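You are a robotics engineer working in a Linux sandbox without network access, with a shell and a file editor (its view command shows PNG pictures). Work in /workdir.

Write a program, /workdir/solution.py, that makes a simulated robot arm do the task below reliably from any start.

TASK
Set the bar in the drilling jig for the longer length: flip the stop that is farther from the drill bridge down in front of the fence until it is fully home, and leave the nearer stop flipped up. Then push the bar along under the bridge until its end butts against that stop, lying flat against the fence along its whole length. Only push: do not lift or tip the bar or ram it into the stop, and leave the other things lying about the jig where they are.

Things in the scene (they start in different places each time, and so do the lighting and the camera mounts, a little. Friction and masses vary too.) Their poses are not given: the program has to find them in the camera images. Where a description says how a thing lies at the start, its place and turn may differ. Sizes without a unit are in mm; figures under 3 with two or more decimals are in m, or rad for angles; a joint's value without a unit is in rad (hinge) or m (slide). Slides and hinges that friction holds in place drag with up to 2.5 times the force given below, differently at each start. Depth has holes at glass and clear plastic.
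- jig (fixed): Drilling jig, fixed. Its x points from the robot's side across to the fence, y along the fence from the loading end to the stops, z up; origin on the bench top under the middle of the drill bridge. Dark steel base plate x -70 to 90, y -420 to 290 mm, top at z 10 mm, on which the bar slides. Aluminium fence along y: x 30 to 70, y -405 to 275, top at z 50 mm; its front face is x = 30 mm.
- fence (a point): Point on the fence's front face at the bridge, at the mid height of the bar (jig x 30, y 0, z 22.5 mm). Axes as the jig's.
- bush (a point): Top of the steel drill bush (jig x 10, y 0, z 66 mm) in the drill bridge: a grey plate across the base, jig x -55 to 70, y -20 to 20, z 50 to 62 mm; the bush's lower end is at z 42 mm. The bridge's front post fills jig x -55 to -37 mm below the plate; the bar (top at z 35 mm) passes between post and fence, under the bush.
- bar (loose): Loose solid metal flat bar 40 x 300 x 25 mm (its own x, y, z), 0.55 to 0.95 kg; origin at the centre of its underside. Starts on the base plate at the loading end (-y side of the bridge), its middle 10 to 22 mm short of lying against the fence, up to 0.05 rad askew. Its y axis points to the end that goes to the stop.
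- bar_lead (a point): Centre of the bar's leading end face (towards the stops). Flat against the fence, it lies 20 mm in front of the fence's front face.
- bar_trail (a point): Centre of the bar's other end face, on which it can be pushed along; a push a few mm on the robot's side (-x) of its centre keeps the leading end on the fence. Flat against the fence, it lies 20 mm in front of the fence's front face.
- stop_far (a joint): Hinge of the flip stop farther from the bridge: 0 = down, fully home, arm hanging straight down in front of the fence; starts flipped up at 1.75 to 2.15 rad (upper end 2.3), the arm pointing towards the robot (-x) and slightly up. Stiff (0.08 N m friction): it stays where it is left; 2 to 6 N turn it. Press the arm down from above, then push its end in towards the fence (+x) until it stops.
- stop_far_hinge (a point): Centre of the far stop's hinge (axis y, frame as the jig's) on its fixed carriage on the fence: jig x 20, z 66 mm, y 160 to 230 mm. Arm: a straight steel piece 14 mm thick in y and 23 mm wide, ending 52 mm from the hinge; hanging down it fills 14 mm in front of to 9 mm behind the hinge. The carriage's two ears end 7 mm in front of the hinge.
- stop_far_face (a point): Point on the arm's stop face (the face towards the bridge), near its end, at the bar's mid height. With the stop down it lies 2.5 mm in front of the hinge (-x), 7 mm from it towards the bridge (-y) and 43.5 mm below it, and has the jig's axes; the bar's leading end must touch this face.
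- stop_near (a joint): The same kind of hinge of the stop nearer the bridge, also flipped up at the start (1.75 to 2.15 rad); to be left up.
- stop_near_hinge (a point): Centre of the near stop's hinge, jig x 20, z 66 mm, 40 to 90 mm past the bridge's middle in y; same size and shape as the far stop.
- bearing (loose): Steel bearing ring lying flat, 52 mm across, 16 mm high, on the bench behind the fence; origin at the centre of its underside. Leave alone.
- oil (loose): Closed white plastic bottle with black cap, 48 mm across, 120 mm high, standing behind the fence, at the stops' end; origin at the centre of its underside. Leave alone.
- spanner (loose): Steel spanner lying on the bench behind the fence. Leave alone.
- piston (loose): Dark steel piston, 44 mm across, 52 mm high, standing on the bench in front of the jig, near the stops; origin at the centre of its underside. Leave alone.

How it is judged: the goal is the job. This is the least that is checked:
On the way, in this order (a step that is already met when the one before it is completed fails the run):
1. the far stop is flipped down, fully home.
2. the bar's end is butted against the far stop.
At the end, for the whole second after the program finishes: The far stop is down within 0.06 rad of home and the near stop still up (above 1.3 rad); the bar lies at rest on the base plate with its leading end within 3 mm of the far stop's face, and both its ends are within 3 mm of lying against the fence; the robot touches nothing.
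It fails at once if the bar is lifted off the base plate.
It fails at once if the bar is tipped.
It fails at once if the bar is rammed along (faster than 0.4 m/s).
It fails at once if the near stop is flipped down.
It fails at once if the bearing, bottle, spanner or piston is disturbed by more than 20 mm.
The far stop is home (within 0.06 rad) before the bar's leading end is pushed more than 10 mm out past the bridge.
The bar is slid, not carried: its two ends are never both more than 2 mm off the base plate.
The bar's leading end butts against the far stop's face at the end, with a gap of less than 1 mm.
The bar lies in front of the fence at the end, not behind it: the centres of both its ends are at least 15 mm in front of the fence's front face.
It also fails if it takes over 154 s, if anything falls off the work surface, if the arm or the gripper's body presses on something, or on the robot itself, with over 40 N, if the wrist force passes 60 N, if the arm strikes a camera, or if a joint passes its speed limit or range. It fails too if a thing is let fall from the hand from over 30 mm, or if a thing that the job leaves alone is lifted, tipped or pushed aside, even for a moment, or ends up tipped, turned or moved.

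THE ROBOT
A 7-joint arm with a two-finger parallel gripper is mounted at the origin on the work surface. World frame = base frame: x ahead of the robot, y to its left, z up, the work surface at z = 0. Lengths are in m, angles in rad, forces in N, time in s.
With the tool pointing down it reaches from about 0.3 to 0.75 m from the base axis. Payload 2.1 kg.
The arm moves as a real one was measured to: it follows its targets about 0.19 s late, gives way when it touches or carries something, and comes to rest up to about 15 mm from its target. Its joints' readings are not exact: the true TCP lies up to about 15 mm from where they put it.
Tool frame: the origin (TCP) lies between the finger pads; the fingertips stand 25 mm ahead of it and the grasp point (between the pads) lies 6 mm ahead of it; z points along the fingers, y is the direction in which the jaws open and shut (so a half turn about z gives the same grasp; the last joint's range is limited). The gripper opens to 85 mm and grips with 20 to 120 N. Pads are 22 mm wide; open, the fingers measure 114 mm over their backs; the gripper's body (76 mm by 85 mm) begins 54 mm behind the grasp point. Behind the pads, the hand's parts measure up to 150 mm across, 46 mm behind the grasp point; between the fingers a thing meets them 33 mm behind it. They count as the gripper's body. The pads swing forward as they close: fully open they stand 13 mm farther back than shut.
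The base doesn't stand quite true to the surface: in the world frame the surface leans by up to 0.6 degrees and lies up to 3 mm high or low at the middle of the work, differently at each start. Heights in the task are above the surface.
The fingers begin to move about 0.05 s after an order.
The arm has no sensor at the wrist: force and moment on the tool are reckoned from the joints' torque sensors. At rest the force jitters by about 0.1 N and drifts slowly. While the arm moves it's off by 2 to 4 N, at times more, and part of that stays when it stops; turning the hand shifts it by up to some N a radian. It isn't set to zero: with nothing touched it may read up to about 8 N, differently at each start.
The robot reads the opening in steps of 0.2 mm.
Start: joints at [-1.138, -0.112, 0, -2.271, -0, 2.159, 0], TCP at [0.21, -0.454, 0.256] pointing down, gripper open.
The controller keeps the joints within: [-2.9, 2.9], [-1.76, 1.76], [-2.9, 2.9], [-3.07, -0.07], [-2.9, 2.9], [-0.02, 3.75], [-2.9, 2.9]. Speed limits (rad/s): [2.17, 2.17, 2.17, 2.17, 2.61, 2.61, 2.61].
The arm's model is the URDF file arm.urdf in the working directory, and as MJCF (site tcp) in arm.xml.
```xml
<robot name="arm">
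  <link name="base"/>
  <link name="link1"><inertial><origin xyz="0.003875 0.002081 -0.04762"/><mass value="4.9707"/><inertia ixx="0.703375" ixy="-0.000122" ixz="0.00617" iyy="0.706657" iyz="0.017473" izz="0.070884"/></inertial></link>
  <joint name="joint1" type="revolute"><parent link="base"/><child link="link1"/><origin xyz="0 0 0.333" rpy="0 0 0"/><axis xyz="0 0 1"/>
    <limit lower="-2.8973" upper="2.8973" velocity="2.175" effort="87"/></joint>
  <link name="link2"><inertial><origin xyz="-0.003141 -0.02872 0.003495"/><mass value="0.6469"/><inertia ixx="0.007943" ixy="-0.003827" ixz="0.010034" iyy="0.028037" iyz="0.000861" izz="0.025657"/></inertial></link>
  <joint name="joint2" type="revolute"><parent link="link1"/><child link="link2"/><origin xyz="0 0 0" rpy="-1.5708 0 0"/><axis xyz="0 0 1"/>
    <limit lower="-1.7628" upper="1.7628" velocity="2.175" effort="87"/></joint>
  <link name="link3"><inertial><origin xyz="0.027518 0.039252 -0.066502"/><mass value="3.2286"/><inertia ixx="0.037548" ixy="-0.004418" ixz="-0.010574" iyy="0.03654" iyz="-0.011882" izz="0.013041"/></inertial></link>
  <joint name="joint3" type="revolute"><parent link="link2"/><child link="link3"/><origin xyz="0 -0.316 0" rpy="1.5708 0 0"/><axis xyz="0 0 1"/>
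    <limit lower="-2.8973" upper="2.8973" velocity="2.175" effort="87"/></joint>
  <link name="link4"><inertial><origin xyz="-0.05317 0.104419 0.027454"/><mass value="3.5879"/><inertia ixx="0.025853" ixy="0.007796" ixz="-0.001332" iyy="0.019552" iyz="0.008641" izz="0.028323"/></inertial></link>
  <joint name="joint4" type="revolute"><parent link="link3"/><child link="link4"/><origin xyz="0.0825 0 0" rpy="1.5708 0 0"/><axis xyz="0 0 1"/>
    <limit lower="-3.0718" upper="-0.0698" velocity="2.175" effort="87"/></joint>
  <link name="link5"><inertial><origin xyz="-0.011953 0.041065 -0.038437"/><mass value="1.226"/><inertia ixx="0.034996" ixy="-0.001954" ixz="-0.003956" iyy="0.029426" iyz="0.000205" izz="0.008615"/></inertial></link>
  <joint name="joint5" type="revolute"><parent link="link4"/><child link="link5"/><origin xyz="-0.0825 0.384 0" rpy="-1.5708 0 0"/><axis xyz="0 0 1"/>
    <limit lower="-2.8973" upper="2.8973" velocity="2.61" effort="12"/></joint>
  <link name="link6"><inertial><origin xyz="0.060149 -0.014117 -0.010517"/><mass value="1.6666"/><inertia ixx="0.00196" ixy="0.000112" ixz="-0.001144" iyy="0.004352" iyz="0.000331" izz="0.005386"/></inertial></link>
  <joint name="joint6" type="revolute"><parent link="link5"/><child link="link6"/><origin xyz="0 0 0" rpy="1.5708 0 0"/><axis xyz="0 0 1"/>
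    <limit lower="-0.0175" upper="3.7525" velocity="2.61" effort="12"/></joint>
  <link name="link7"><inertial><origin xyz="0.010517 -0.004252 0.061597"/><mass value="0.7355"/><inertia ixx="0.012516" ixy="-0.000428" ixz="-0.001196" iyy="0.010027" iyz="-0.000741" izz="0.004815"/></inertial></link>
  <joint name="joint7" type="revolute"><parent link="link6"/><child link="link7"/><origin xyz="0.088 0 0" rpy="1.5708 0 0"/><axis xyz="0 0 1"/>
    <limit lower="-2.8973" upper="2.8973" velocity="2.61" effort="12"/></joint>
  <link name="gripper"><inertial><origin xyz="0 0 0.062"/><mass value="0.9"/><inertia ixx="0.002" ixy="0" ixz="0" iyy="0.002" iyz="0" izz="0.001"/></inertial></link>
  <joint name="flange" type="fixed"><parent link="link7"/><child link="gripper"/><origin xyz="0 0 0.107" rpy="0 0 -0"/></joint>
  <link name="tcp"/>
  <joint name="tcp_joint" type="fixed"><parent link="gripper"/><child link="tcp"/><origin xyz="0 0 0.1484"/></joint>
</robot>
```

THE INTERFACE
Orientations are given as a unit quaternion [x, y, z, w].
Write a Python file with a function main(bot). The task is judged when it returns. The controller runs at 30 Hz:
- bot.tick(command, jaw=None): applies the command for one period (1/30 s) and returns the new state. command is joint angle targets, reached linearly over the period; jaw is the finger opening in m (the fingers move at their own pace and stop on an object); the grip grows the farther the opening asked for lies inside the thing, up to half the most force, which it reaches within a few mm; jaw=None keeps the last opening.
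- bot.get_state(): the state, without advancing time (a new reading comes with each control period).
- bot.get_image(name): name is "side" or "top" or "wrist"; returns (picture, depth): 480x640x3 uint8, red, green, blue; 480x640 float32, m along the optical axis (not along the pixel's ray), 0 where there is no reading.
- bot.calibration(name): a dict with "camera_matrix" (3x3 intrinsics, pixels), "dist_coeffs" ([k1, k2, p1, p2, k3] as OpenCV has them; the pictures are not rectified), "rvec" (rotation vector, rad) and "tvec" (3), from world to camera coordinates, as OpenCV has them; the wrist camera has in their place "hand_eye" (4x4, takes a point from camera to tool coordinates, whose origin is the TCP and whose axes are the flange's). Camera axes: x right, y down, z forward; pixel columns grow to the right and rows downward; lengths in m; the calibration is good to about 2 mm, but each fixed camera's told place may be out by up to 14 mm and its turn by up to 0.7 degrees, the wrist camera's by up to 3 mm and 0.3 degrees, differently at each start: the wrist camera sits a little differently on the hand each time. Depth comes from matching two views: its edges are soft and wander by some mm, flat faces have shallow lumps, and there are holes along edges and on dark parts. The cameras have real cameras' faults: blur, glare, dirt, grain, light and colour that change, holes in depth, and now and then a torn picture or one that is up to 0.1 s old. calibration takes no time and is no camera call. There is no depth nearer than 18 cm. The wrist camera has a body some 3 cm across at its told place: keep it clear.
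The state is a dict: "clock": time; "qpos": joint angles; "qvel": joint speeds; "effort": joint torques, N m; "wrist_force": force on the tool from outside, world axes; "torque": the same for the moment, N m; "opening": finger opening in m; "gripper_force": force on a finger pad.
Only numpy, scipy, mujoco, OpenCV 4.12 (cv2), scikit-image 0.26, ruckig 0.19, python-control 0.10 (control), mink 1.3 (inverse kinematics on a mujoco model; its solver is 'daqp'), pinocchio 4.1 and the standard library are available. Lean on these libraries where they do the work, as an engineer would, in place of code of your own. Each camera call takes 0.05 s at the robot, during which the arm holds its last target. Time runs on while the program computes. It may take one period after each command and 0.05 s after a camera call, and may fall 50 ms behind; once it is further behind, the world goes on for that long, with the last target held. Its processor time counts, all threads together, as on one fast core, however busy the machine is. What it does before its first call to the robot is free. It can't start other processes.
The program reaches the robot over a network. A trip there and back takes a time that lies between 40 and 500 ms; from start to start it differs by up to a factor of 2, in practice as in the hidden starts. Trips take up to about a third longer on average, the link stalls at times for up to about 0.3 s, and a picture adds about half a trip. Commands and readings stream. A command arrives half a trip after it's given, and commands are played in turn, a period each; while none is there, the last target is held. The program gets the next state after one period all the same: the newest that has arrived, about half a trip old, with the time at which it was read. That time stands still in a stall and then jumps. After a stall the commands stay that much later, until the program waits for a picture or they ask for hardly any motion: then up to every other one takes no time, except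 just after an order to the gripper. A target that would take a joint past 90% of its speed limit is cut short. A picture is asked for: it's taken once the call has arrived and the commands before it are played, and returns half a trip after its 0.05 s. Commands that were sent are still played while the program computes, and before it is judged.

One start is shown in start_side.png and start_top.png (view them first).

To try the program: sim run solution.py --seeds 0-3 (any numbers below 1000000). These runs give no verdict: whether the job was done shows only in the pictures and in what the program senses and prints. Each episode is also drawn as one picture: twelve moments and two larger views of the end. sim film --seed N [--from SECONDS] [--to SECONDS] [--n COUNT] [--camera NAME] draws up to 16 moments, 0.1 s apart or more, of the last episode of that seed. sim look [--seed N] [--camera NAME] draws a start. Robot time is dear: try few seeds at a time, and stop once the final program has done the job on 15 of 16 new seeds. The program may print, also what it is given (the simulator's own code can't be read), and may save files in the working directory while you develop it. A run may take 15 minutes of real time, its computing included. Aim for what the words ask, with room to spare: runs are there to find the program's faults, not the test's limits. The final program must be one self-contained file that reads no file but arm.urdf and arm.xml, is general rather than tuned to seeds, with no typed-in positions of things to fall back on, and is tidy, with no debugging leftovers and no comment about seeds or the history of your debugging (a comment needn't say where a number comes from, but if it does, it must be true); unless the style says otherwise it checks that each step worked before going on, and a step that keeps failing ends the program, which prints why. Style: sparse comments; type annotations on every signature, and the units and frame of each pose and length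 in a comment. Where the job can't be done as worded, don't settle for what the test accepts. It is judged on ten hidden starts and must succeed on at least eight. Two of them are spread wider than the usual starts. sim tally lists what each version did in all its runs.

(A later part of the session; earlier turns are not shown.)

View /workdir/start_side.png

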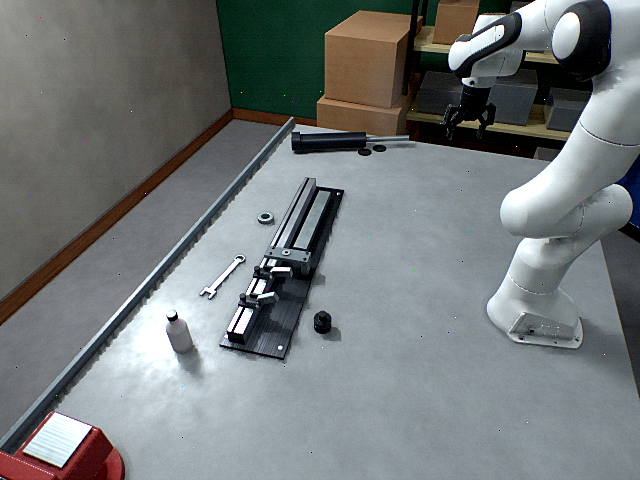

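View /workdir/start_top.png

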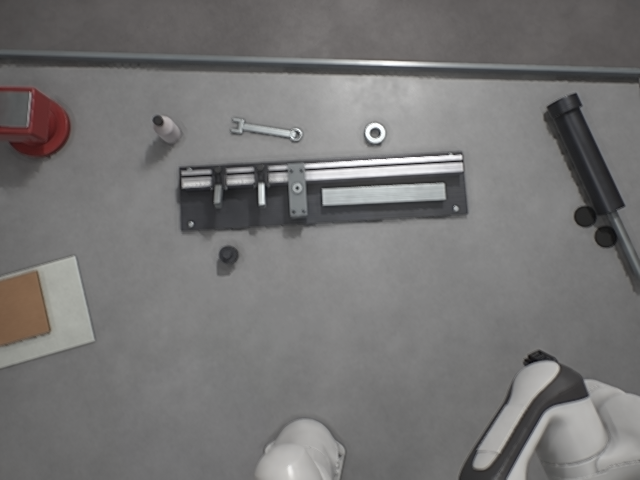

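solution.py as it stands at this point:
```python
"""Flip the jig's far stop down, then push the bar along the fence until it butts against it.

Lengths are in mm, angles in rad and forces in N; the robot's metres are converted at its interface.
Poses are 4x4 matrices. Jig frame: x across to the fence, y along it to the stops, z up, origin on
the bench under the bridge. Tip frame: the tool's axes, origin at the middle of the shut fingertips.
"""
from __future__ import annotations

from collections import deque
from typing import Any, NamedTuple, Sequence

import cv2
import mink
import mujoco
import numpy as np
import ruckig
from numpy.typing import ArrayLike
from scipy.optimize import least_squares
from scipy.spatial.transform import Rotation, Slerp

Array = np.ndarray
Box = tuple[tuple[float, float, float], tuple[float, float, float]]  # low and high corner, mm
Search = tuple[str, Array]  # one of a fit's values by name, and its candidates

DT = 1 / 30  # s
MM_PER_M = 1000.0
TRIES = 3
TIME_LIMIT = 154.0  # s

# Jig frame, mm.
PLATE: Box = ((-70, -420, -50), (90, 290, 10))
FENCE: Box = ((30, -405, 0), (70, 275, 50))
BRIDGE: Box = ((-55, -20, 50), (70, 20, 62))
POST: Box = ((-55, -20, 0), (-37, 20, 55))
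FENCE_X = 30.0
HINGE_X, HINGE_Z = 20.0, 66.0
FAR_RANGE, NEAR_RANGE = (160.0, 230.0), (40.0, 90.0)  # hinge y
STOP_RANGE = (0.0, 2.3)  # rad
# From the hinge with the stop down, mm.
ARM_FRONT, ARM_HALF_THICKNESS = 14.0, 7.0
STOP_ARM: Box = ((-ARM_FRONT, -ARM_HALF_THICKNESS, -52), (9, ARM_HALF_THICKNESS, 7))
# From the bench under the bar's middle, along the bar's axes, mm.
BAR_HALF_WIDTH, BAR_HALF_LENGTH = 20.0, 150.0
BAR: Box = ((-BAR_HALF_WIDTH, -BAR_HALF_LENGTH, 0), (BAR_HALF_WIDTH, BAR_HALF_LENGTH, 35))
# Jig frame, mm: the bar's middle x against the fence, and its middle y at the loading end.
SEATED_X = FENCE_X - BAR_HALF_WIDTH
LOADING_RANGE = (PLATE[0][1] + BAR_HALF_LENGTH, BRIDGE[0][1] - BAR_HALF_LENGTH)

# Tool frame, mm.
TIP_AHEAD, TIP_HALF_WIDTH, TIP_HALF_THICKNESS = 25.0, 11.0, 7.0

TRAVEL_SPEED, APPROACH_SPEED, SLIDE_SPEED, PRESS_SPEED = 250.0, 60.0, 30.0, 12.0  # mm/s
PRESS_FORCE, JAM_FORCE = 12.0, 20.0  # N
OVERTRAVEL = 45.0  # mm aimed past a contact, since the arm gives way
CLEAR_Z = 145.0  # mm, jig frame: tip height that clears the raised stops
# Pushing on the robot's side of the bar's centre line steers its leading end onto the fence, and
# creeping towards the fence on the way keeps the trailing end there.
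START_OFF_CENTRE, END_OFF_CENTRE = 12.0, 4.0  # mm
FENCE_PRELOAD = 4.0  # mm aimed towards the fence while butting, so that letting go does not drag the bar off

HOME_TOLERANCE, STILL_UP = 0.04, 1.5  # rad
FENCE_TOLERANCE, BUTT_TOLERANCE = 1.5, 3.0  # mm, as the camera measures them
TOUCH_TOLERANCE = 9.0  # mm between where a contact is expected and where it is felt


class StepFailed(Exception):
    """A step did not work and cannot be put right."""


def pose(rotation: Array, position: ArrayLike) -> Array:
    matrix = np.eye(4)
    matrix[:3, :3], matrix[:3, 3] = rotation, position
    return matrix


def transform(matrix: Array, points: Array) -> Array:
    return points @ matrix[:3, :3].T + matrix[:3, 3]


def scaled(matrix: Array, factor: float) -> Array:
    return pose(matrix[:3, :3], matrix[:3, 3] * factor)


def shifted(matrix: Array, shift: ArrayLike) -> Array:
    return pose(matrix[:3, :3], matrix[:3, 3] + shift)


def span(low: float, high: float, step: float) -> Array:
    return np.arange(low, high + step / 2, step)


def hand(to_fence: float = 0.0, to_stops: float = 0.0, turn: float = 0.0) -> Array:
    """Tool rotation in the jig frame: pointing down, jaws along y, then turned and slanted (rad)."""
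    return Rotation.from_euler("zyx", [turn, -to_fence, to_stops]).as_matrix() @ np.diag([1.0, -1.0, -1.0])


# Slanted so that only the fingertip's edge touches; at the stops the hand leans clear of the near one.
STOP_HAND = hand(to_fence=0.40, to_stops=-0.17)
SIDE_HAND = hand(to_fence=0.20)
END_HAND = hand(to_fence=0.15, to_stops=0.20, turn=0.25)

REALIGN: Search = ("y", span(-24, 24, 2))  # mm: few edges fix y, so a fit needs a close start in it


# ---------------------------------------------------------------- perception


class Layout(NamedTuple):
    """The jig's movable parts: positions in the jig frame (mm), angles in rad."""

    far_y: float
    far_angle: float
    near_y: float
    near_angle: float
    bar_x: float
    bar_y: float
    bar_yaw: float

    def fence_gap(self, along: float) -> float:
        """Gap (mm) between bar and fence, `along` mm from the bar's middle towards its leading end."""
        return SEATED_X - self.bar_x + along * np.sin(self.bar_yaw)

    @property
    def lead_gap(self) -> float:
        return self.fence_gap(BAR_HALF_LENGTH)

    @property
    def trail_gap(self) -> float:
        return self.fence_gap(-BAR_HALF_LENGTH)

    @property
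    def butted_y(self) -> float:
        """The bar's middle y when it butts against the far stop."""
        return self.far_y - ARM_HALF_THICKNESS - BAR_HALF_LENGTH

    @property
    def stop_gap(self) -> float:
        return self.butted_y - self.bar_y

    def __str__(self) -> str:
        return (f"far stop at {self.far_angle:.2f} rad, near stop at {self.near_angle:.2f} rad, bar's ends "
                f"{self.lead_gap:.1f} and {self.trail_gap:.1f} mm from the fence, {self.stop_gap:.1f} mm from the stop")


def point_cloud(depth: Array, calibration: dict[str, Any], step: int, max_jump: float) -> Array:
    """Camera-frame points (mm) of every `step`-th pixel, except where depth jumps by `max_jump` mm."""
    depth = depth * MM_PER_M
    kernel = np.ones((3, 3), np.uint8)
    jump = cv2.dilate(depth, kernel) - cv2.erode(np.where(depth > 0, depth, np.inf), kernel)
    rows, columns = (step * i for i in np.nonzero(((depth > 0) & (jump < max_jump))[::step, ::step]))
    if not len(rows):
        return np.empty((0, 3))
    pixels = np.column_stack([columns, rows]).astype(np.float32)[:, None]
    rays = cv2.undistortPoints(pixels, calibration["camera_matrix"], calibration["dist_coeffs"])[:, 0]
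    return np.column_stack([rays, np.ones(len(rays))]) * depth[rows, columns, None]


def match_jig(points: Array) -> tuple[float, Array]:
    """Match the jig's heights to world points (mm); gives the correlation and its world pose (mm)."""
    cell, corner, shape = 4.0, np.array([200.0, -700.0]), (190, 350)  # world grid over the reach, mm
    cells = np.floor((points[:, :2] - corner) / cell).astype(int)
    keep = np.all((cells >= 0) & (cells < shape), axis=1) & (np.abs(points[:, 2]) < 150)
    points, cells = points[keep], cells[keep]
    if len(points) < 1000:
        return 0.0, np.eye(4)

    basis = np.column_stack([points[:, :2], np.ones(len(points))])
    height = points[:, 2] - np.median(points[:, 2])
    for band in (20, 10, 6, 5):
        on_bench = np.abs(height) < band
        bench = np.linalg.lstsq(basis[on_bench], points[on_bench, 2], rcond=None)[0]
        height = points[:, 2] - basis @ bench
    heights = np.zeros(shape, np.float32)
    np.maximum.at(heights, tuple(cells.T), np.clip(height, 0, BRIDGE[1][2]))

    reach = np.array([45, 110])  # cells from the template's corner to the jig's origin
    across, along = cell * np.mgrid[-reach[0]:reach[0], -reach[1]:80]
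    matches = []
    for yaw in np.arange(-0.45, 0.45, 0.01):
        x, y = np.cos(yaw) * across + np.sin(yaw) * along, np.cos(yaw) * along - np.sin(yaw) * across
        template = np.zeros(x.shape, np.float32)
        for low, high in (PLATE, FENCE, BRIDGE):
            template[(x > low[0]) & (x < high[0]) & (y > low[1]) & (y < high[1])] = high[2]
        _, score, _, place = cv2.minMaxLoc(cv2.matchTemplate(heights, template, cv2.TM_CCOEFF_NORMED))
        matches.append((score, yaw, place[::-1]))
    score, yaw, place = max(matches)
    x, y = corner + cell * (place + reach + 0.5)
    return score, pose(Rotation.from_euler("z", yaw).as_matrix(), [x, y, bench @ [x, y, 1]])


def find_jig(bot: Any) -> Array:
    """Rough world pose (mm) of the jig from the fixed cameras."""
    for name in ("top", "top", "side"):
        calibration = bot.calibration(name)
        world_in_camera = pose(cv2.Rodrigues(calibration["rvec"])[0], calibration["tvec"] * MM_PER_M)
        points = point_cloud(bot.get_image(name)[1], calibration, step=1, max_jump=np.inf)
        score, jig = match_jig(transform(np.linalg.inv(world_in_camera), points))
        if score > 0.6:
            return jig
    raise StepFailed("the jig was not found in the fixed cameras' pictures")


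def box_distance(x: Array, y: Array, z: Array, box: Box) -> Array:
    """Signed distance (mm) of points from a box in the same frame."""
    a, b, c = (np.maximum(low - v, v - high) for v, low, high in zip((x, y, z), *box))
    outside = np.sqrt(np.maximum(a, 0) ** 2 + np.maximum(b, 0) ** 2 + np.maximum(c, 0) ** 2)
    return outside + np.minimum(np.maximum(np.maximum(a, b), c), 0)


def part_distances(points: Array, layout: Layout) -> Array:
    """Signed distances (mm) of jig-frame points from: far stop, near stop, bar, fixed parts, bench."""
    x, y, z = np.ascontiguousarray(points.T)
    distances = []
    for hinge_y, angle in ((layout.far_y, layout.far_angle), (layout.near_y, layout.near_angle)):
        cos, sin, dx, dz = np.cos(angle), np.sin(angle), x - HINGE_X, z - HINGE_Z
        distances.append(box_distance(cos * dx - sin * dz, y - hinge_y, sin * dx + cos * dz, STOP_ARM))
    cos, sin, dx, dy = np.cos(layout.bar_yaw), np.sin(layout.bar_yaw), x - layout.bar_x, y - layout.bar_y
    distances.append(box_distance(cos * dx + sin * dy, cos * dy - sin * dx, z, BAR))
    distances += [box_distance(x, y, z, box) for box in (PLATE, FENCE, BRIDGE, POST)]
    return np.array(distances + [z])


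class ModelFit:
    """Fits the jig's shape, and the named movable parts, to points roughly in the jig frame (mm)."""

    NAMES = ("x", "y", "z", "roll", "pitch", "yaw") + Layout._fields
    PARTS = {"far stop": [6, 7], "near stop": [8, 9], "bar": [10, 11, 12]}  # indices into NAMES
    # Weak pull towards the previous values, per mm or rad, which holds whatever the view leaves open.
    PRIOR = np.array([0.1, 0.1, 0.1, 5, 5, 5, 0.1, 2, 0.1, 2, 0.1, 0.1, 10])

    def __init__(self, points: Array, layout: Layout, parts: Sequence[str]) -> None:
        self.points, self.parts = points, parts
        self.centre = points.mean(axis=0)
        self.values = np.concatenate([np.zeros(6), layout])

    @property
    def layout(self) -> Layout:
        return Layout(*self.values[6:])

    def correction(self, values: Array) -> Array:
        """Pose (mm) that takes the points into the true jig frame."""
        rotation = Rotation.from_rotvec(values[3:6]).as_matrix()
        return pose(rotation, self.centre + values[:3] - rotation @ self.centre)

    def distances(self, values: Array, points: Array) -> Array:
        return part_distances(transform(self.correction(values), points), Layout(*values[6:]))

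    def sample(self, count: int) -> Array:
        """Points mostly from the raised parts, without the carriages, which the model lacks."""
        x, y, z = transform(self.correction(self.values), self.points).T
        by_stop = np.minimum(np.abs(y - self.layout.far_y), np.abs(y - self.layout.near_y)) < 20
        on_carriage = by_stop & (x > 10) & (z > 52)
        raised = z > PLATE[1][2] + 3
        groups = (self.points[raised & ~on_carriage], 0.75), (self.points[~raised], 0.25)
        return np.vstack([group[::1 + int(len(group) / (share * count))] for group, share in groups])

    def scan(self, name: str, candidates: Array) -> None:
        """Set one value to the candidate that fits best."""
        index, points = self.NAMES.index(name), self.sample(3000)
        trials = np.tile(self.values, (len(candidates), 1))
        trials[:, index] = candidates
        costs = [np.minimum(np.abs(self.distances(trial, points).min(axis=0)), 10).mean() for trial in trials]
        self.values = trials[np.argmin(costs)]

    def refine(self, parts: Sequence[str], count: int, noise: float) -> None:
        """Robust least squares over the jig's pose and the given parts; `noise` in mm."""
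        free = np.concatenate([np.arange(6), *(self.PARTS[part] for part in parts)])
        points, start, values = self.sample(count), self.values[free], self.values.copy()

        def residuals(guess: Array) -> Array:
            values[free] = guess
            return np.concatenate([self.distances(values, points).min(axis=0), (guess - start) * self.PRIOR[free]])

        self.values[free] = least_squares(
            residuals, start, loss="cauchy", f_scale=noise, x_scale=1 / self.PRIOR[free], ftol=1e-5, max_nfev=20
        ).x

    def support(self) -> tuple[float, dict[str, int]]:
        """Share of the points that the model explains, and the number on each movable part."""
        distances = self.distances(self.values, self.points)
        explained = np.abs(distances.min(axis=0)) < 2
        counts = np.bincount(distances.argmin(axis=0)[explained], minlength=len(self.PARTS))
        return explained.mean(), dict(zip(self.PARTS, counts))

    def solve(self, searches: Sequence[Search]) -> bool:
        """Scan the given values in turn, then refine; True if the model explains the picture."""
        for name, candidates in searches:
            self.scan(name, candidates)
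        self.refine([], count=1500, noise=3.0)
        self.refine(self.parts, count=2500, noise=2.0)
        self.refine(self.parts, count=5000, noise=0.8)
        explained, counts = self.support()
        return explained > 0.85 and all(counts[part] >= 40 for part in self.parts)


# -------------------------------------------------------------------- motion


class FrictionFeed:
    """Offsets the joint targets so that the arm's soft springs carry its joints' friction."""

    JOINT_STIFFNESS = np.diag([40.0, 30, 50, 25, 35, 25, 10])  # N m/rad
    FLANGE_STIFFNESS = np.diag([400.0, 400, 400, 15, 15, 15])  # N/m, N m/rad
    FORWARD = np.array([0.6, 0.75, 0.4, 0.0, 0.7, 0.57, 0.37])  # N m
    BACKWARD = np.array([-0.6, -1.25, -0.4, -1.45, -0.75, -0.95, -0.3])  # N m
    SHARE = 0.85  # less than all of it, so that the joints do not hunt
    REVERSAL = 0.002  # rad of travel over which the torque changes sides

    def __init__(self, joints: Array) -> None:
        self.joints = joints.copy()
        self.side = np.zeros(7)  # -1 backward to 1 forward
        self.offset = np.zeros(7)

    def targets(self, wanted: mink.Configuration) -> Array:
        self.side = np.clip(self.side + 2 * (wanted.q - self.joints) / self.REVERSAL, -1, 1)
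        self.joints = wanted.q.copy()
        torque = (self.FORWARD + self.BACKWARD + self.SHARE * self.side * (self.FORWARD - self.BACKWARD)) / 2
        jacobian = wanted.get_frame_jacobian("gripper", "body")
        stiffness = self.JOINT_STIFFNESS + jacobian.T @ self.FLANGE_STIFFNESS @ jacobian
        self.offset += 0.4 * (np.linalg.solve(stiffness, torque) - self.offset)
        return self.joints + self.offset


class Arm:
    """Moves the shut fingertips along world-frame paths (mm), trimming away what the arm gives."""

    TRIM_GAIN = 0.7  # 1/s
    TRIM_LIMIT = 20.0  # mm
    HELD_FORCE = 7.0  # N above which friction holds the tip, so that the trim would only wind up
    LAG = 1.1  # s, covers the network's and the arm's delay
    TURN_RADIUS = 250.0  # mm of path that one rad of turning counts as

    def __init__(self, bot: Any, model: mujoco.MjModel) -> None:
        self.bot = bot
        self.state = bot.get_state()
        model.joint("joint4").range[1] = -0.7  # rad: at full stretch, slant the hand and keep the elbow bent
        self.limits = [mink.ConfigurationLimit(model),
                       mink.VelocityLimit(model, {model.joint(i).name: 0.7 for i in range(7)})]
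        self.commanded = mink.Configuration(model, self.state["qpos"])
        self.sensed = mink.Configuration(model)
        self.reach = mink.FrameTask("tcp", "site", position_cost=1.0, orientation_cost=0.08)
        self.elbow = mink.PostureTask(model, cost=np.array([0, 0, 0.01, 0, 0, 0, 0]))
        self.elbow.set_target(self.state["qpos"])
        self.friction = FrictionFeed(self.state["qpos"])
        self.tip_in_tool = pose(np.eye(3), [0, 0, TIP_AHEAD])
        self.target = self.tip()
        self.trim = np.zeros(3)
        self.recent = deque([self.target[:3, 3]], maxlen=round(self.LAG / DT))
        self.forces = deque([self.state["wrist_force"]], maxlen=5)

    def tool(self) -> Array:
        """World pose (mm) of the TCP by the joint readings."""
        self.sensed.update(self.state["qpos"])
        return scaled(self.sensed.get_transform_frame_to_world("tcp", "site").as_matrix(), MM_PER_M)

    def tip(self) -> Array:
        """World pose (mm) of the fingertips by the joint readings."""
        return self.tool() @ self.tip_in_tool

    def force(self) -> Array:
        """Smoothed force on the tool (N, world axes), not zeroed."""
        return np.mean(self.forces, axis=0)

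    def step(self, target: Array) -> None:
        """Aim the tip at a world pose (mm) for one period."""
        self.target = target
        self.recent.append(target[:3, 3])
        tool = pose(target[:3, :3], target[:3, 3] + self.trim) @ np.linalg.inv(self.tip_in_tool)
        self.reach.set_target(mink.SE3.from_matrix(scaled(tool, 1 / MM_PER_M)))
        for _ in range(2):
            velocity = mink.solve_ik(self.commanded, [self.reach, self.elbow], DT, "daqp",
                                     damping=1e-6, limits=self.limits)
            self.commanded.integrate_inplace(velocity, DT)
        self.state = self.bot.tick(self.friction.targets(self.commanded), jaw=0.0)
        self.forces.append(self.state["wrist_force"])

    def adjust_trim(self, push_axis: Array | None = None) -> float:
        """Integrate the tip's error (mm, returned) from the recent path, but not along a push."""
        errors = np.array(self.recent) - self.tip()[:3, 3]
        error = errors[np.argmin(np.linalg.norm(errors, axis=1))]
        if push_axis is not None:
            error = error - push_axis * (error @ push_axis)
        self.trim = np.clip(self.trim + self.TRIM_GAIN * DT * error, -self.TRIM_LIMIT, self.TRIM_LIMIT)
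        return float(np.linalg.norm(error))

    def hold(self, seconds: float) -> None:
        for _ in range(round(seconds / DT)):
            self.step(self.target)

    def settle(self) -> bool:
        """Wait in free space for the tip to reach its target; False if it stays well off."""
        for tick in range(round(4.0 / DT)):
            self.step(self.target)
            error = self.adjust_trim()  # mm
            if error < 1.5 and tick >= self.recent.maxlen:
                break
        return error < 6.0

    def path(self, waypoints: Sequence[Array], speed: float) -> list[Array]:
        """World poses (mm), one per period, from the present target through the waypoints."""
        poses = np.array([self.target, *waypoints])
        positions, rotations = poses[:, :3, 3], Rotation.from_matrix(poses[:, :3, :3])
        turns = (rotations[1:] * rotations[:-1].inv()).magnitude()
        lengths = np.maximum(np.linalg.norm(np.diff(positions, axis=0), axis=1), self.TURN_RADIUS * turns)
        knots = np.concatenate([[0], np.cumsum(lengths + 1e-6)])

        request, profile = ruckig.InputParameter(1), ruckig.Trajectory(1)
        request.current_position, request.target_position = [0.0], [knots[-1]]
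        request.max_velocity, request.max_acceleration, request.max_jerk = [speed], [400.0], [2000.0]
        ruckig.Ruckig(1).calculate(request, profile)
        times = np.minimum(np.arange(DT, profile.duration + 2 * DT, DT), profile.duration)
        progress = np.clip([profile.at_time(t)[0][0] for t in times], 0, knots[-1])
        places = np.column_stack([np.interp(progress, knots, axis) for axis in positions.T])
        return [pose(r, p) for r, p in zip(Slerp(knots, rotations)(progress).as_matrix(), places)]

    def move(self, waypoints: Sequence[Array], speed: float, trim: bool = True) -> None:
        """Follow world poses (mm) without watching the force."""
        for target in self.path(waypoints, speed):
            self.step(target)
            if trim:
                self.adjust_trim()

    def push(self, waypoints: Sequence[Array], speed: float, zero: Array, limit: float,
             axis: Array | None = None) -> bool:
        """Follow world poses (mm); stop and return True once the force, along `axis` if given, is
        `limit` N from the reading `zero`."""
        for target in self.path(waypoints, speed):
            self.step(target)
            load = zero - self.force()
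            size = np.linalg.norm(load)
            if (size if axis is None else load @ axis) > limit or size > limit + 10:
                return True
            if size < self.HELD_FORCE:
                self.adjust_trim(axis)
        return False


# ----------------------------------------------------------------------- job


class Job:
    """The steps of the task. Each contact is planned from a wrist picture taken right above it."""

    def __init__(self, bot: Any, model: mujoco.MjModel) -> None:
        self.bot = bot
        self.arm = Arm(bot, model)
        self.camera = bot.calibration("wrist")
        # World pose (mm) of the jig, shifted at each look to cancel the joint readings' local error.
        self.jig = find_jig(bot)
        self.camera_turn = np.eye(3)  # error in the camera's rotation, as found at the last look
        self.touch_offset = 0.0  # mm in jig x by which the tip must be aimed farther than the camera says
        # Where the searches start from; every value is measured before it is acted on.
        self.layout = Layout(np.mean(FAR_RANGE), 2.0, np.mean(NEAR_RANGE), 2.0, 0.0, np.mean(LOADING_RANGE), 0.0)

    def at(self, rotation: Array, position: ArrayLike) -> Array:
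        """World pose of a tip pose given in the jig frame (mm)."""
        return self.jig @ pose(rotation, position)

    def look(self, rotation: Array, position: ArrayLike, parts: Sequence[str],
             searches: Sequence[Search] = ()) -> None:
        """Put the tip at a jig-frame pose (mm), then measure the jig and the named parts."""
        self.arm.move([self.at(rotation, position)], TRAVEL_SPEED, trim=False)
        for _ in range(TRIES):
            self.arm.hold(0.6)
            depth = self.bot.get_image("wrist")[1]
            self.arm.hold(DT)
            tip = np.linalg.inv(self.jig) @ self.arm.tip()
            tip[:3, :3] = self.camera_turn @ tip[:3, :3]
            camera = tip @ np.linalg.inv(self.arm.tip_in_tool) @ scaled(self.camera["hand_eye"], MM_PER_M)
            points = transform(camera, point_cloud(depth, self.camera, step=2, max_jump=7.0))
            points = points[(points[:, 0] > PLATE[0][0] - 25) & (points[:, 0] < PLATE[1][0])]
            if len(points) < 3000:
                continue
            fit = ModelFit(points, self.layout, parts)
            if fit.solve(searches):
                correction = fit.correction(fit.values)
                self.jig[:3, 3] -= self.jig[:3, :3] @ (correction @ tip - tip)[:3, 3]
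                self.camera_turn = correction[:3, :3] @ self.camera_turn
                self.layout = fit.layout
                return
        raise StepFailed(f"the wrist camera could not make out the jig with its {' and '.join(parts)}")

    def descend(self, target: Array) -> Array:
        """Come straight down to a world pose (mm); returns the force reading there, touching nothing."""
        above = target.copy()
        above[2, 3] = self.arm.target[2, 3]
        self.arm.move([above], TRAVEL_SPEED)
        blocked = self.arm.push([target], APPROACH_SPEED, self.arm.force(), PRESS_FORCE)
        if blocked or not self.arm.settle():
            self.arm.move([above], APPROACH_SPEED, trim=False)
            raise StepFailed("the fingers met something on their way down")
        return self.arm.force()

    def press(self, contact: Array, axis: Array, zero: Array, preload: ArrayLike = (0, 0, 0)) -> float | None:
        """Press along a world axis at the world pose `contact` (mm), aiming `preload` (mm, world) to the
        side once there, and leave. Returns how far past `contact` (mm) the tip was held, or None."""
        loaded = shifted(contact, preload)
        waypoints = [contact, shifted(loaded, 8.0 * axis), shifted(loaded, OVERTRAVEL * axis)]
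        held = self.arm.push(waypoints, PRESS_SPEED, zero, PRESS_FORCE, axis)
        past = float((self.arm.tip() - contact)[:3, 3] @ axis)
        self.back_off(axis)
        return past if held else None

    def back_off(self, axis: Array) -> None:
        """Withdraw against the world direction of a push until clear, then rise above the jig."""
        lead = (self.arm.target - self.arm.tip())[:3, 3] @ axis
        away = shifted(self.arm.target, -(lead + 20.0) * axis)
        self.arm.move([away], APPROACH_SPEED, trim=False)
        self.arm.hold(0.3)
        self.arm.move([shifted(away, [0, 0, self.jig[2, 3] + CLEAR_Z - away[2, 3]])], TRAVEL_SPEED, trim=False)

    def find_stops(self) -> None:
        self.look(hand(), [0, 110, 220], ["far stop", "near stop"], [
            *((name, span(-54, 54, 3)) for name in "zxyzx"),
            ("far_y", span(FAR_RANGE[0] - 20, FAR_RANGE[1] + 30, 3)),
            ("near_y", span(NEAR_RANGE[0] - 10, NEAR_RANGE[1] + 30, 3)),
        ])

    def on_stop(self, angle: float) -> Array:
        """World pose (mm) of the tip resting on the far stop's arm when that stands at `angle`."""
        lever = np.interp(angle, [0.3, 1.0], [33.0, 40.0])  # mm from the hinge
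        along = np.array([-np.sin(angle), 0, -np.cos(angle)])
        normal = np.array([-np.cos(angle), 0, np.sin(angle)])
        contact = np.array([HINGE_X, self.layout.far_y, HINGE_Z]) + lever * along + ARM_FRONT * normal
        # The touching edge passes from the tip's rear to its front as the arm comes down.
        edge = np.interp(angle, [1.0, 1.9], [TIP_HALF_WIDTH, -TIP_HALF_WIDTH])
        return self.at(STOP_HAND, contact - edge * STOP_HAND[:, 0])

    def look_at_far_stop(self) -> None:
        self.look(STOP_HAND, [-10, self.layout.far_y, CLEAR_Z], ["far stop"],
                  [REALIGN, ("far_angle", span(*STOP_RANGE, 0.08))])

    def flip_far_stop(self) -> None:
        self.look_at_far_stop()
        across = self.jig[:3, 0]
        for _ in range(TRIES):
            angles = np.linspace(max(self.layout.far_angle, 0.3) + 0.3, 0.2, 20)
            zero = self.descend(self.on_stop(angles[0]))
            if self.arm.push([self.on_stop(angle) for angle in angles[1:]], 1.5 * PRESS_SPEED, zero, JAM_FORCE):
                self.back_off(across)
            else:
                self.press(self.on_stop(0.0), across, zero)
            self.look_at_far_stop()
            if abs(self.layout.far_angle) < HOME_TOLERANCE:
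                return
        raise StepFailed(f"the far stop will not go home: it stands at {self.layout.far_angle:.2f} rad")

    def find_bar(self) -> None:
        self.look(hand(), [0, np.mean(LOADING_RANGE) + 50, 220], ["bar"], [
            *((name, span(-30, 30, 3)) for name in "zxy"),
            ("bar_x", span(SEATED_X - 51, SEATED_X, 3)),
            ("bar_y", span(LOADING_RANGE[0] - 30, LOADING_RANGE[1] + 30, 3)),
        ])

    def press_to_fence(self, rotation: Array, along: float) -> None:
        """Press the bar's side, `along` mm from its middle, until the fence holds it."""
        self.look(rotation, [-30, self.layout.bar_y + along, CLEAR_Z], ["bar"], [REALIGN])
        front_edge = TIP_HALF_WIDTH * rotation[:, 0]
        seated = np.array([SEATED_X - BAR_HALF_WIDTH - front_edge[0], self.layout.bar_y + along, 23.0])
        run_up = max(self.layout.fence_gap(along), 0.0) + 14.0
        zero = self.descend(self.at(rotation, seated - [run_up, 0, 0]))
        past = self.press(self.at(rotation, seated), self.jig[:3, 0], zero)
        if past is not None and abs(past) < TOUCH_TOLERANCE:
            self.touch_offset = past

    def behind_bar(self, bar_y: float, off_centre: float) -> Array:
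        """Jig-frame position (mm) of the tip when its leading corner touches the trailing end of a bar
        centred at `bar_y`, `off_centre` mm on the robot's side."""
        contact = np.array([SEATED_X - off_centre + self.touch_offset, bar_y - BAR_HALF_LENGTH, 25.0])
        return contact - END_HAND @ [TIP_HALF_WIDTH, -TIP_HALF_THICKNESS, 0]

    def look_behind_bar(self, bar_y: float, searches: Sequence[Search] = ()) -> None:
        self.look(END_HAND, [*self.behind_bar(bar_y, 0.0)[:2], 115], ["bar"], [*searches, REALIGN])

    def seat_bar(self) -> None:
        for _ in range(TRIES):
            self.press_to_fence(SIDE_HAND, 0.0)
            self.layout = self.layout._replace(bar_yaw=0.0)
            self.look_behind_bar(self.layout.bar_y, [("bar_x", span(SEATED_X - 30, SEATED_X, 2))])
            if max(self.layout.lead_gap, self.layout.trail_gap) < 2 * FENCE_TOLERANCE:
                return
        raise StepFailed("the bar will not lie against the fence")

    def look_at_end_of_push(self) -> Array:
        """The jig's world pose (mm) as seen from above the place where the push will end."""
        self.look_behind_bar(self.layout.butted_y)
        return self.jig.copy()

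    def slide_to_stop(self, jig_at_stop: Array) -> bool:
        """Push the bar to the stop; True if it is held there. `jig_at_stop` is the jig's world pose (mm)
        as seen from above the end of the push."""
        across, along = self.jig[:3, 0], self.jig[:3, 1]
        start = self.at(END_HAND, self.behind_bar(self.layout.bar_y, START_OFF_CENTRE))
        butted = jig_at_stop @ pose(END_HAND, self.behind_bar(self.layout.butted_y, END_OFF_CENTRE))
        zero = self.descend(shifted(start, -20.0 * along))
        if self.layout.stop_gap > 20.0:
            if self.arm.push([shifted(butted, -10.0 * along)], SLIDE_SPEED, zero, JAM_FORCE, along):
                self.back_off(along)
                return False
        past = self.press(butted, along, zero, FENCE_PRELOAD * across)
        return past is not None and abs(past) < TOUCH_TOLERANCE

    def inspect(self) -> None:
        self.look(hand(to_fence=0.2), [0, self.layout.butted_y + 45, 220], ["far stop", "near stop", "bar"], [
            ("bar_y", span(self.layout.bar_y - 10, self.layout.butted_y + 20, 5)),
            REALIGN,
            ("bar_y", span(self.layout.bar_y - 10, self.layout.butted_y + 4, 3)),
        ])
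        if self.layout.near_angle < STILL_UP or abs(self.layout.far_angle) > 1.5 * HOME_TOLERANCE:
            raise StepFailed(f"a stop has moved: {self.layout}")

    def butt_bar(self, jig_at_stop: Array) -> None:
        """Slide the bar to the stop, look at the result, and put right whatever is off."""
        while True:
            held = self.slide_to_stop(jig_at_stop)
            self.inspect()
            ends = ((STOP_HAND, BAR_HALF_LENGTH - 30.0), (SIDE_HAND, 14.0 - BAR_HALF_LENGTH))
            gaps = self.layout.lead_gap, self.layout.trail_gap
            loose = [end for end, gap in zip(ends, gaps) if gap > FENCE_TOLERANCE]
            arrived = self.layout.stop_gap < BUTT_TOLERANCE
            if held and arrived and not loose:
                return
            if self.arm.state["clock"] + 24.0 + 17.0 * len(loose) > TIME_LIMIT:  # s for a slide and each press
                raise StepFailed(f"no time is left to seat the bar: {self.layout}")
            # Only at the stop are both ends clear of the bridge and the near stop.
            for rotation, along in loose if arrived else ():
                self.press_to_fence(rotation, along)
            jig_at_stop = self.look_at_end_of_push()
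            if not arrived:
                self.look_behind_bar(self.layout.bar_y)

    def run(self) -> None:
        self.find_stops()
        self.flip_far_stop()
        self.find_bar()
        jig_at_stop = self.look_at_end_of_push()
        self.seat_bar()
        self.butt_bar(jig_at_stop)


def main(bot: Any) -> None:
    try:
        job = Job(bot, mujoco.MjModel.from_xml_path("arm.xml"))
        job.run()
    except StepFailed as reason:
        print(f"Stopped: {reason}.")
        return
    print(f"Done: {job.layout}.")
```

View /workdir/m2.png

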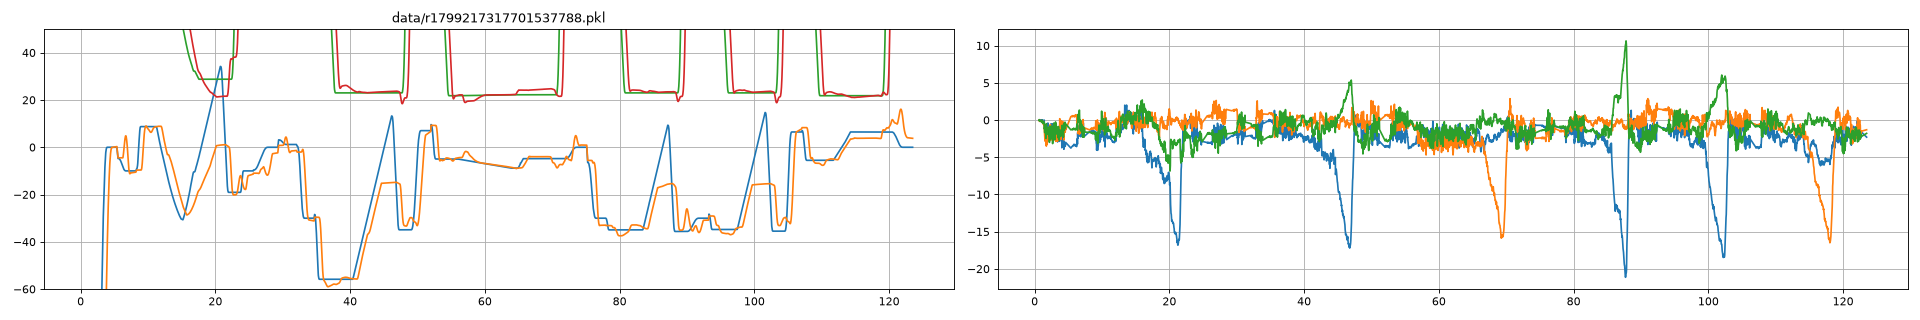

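```bash
cd /workdir; sed -i 's/^TOUCH_TOLERANCE = 9.0 /TOUCH_TOLERANCE = 11.0 /; s/+ 24.0 + 17.0/+ 27.0 + 17.0/; s/# Where the searches start from; every/# Where the searches start from (jig frame, mm and rad); every/' solution.py; md5sum solution.py; sim run solution.py --seeds 100-107
```

```text
74bd805978ee51f814044a7affc68ff1  solution.py
seed 100: ran (69.55 s, 0.68 s of it while the program computed)
  peaks (forces smoothed over 0.04 s; joint_speed as a share of its limit): {'wrist_N': 20.23, 'joint_speed': 0.53}
  printed:
    Done: far stop at 0.02 rad, near stop at 2.01 rad, bar's ends 0.2 and -0.1 mm from the fence, 0.7 mm from the stop.
seed 101: ran (74.83 s, 0.83 s of it while the program computed)
  peaks (forces smoothed over 0.04 s; joint_speed as a share of its limit): {'wrist_N': 16.01, 'joint_speed': 0.49}
  printed:
    Done: far stop at -0.01 rad, near stop at 1.94 rad, bar's ends 0.3 and -0.3 mm from the fence, -1.3 mm from the stop.
seed 102: ran (71.13 s, 0.68 s of it while the program computed)
  peaks (forces smoothed over 0.04 s; joint_speed as a share of its limit): {'wrist_N': 16.76, 'joint_speed': 0.45}
  printed:
    Done: far stop at -0.00 rad, near stop at 2.06 rad, bar's ends 0.1 and 0.4 mm from the fence, 1.2 mm from the stop.
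seed 103: ran (74.93 s, 0.72 s of it while the program computed)
  peaks (forces smoothed over 0.04 s; joint_speed as a share of its limit): {'wrist_N': 16.26, 'joint_speed': 0.45}
  printed:
    Done: far stop at -0.01 rad, near stop at 1.92 rad, bar's ends 0.1 and -0.2 mm from the fence, 0.4 mm from the stop.
seed 104: ran (77.44 s, 0.72 s of it while the program computed)
  peaks (forces smoothed over 0.04 s; joint_speed as a share of its limit): {'wrist_N': 19.7, 'joint_speed': 0.46}
  printed:
    Done: far stop at -0.00 rad, near stop at 2.05 rad, bar's ends -0.2 and -0.2 mm from the fence, 0.9 mm from the stop.
seed 105: ran (75.84 s, 0.53 s of it while the program computed)
  peaks (forces smoothed over 0.04 s; joint_speed as a share of its limit): {'wrist_N': 17.64, 'joint_speed': 0.48}
  printed:
    Done: far stop at 0.01 rad, near stop at 1.83 rad, bar's ends 0.1 and -0.2 mm from the fence, 1.3 mm from the stop.
seed 106: ran (73.1 s, 0.65 s of it while the program computed)
  peaks (forces smoothed over 0.04 s; joint_speed as a share of its limit): {'wrist_N': 17.58, 'joint_speed': 0.5}
  printed:
    Done: far stop at -0.02 rad, near stop at 2.14 rad, bar's ends 0.4 and 0.0 mm from the fence, 1.8 mm from the stop.
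seed 107: ran (73.0 s, 0.57 s of it while the program computed)
  peaks (forces smoothed over 0.04 s; joint_speed as a share of its limit): {'wrist_N': 18.45, 'joint_speed': 0.52}
  printed:
    Done: far stop at 0.00 rad, near stop at 1.76 rad, bar's ends 0.1 and -0.0 mm from the fence, 1.1 mm from the stop.
seed 100 drawn, picture: /workdir/pics/film_21_100.png
seed 101 drawn, picture: /workdir/pics/film_21_101.png
seed 102 drawn, picture: /workdir/pics/film_21_102.png
seed 103 drawn, picture: /workdir/pics/film_21_103.png
seed 104 drawn, picture: /workdir/pics/film_21_104.png
seed 105 drawn, picture: /workdir/pics/film_21_105.png
seed 106 drawn, picture: /workdir/pics/film_21_106.png
seed 107 drawn, picture: /workdir/pics/film_21_107.png
8 run
```

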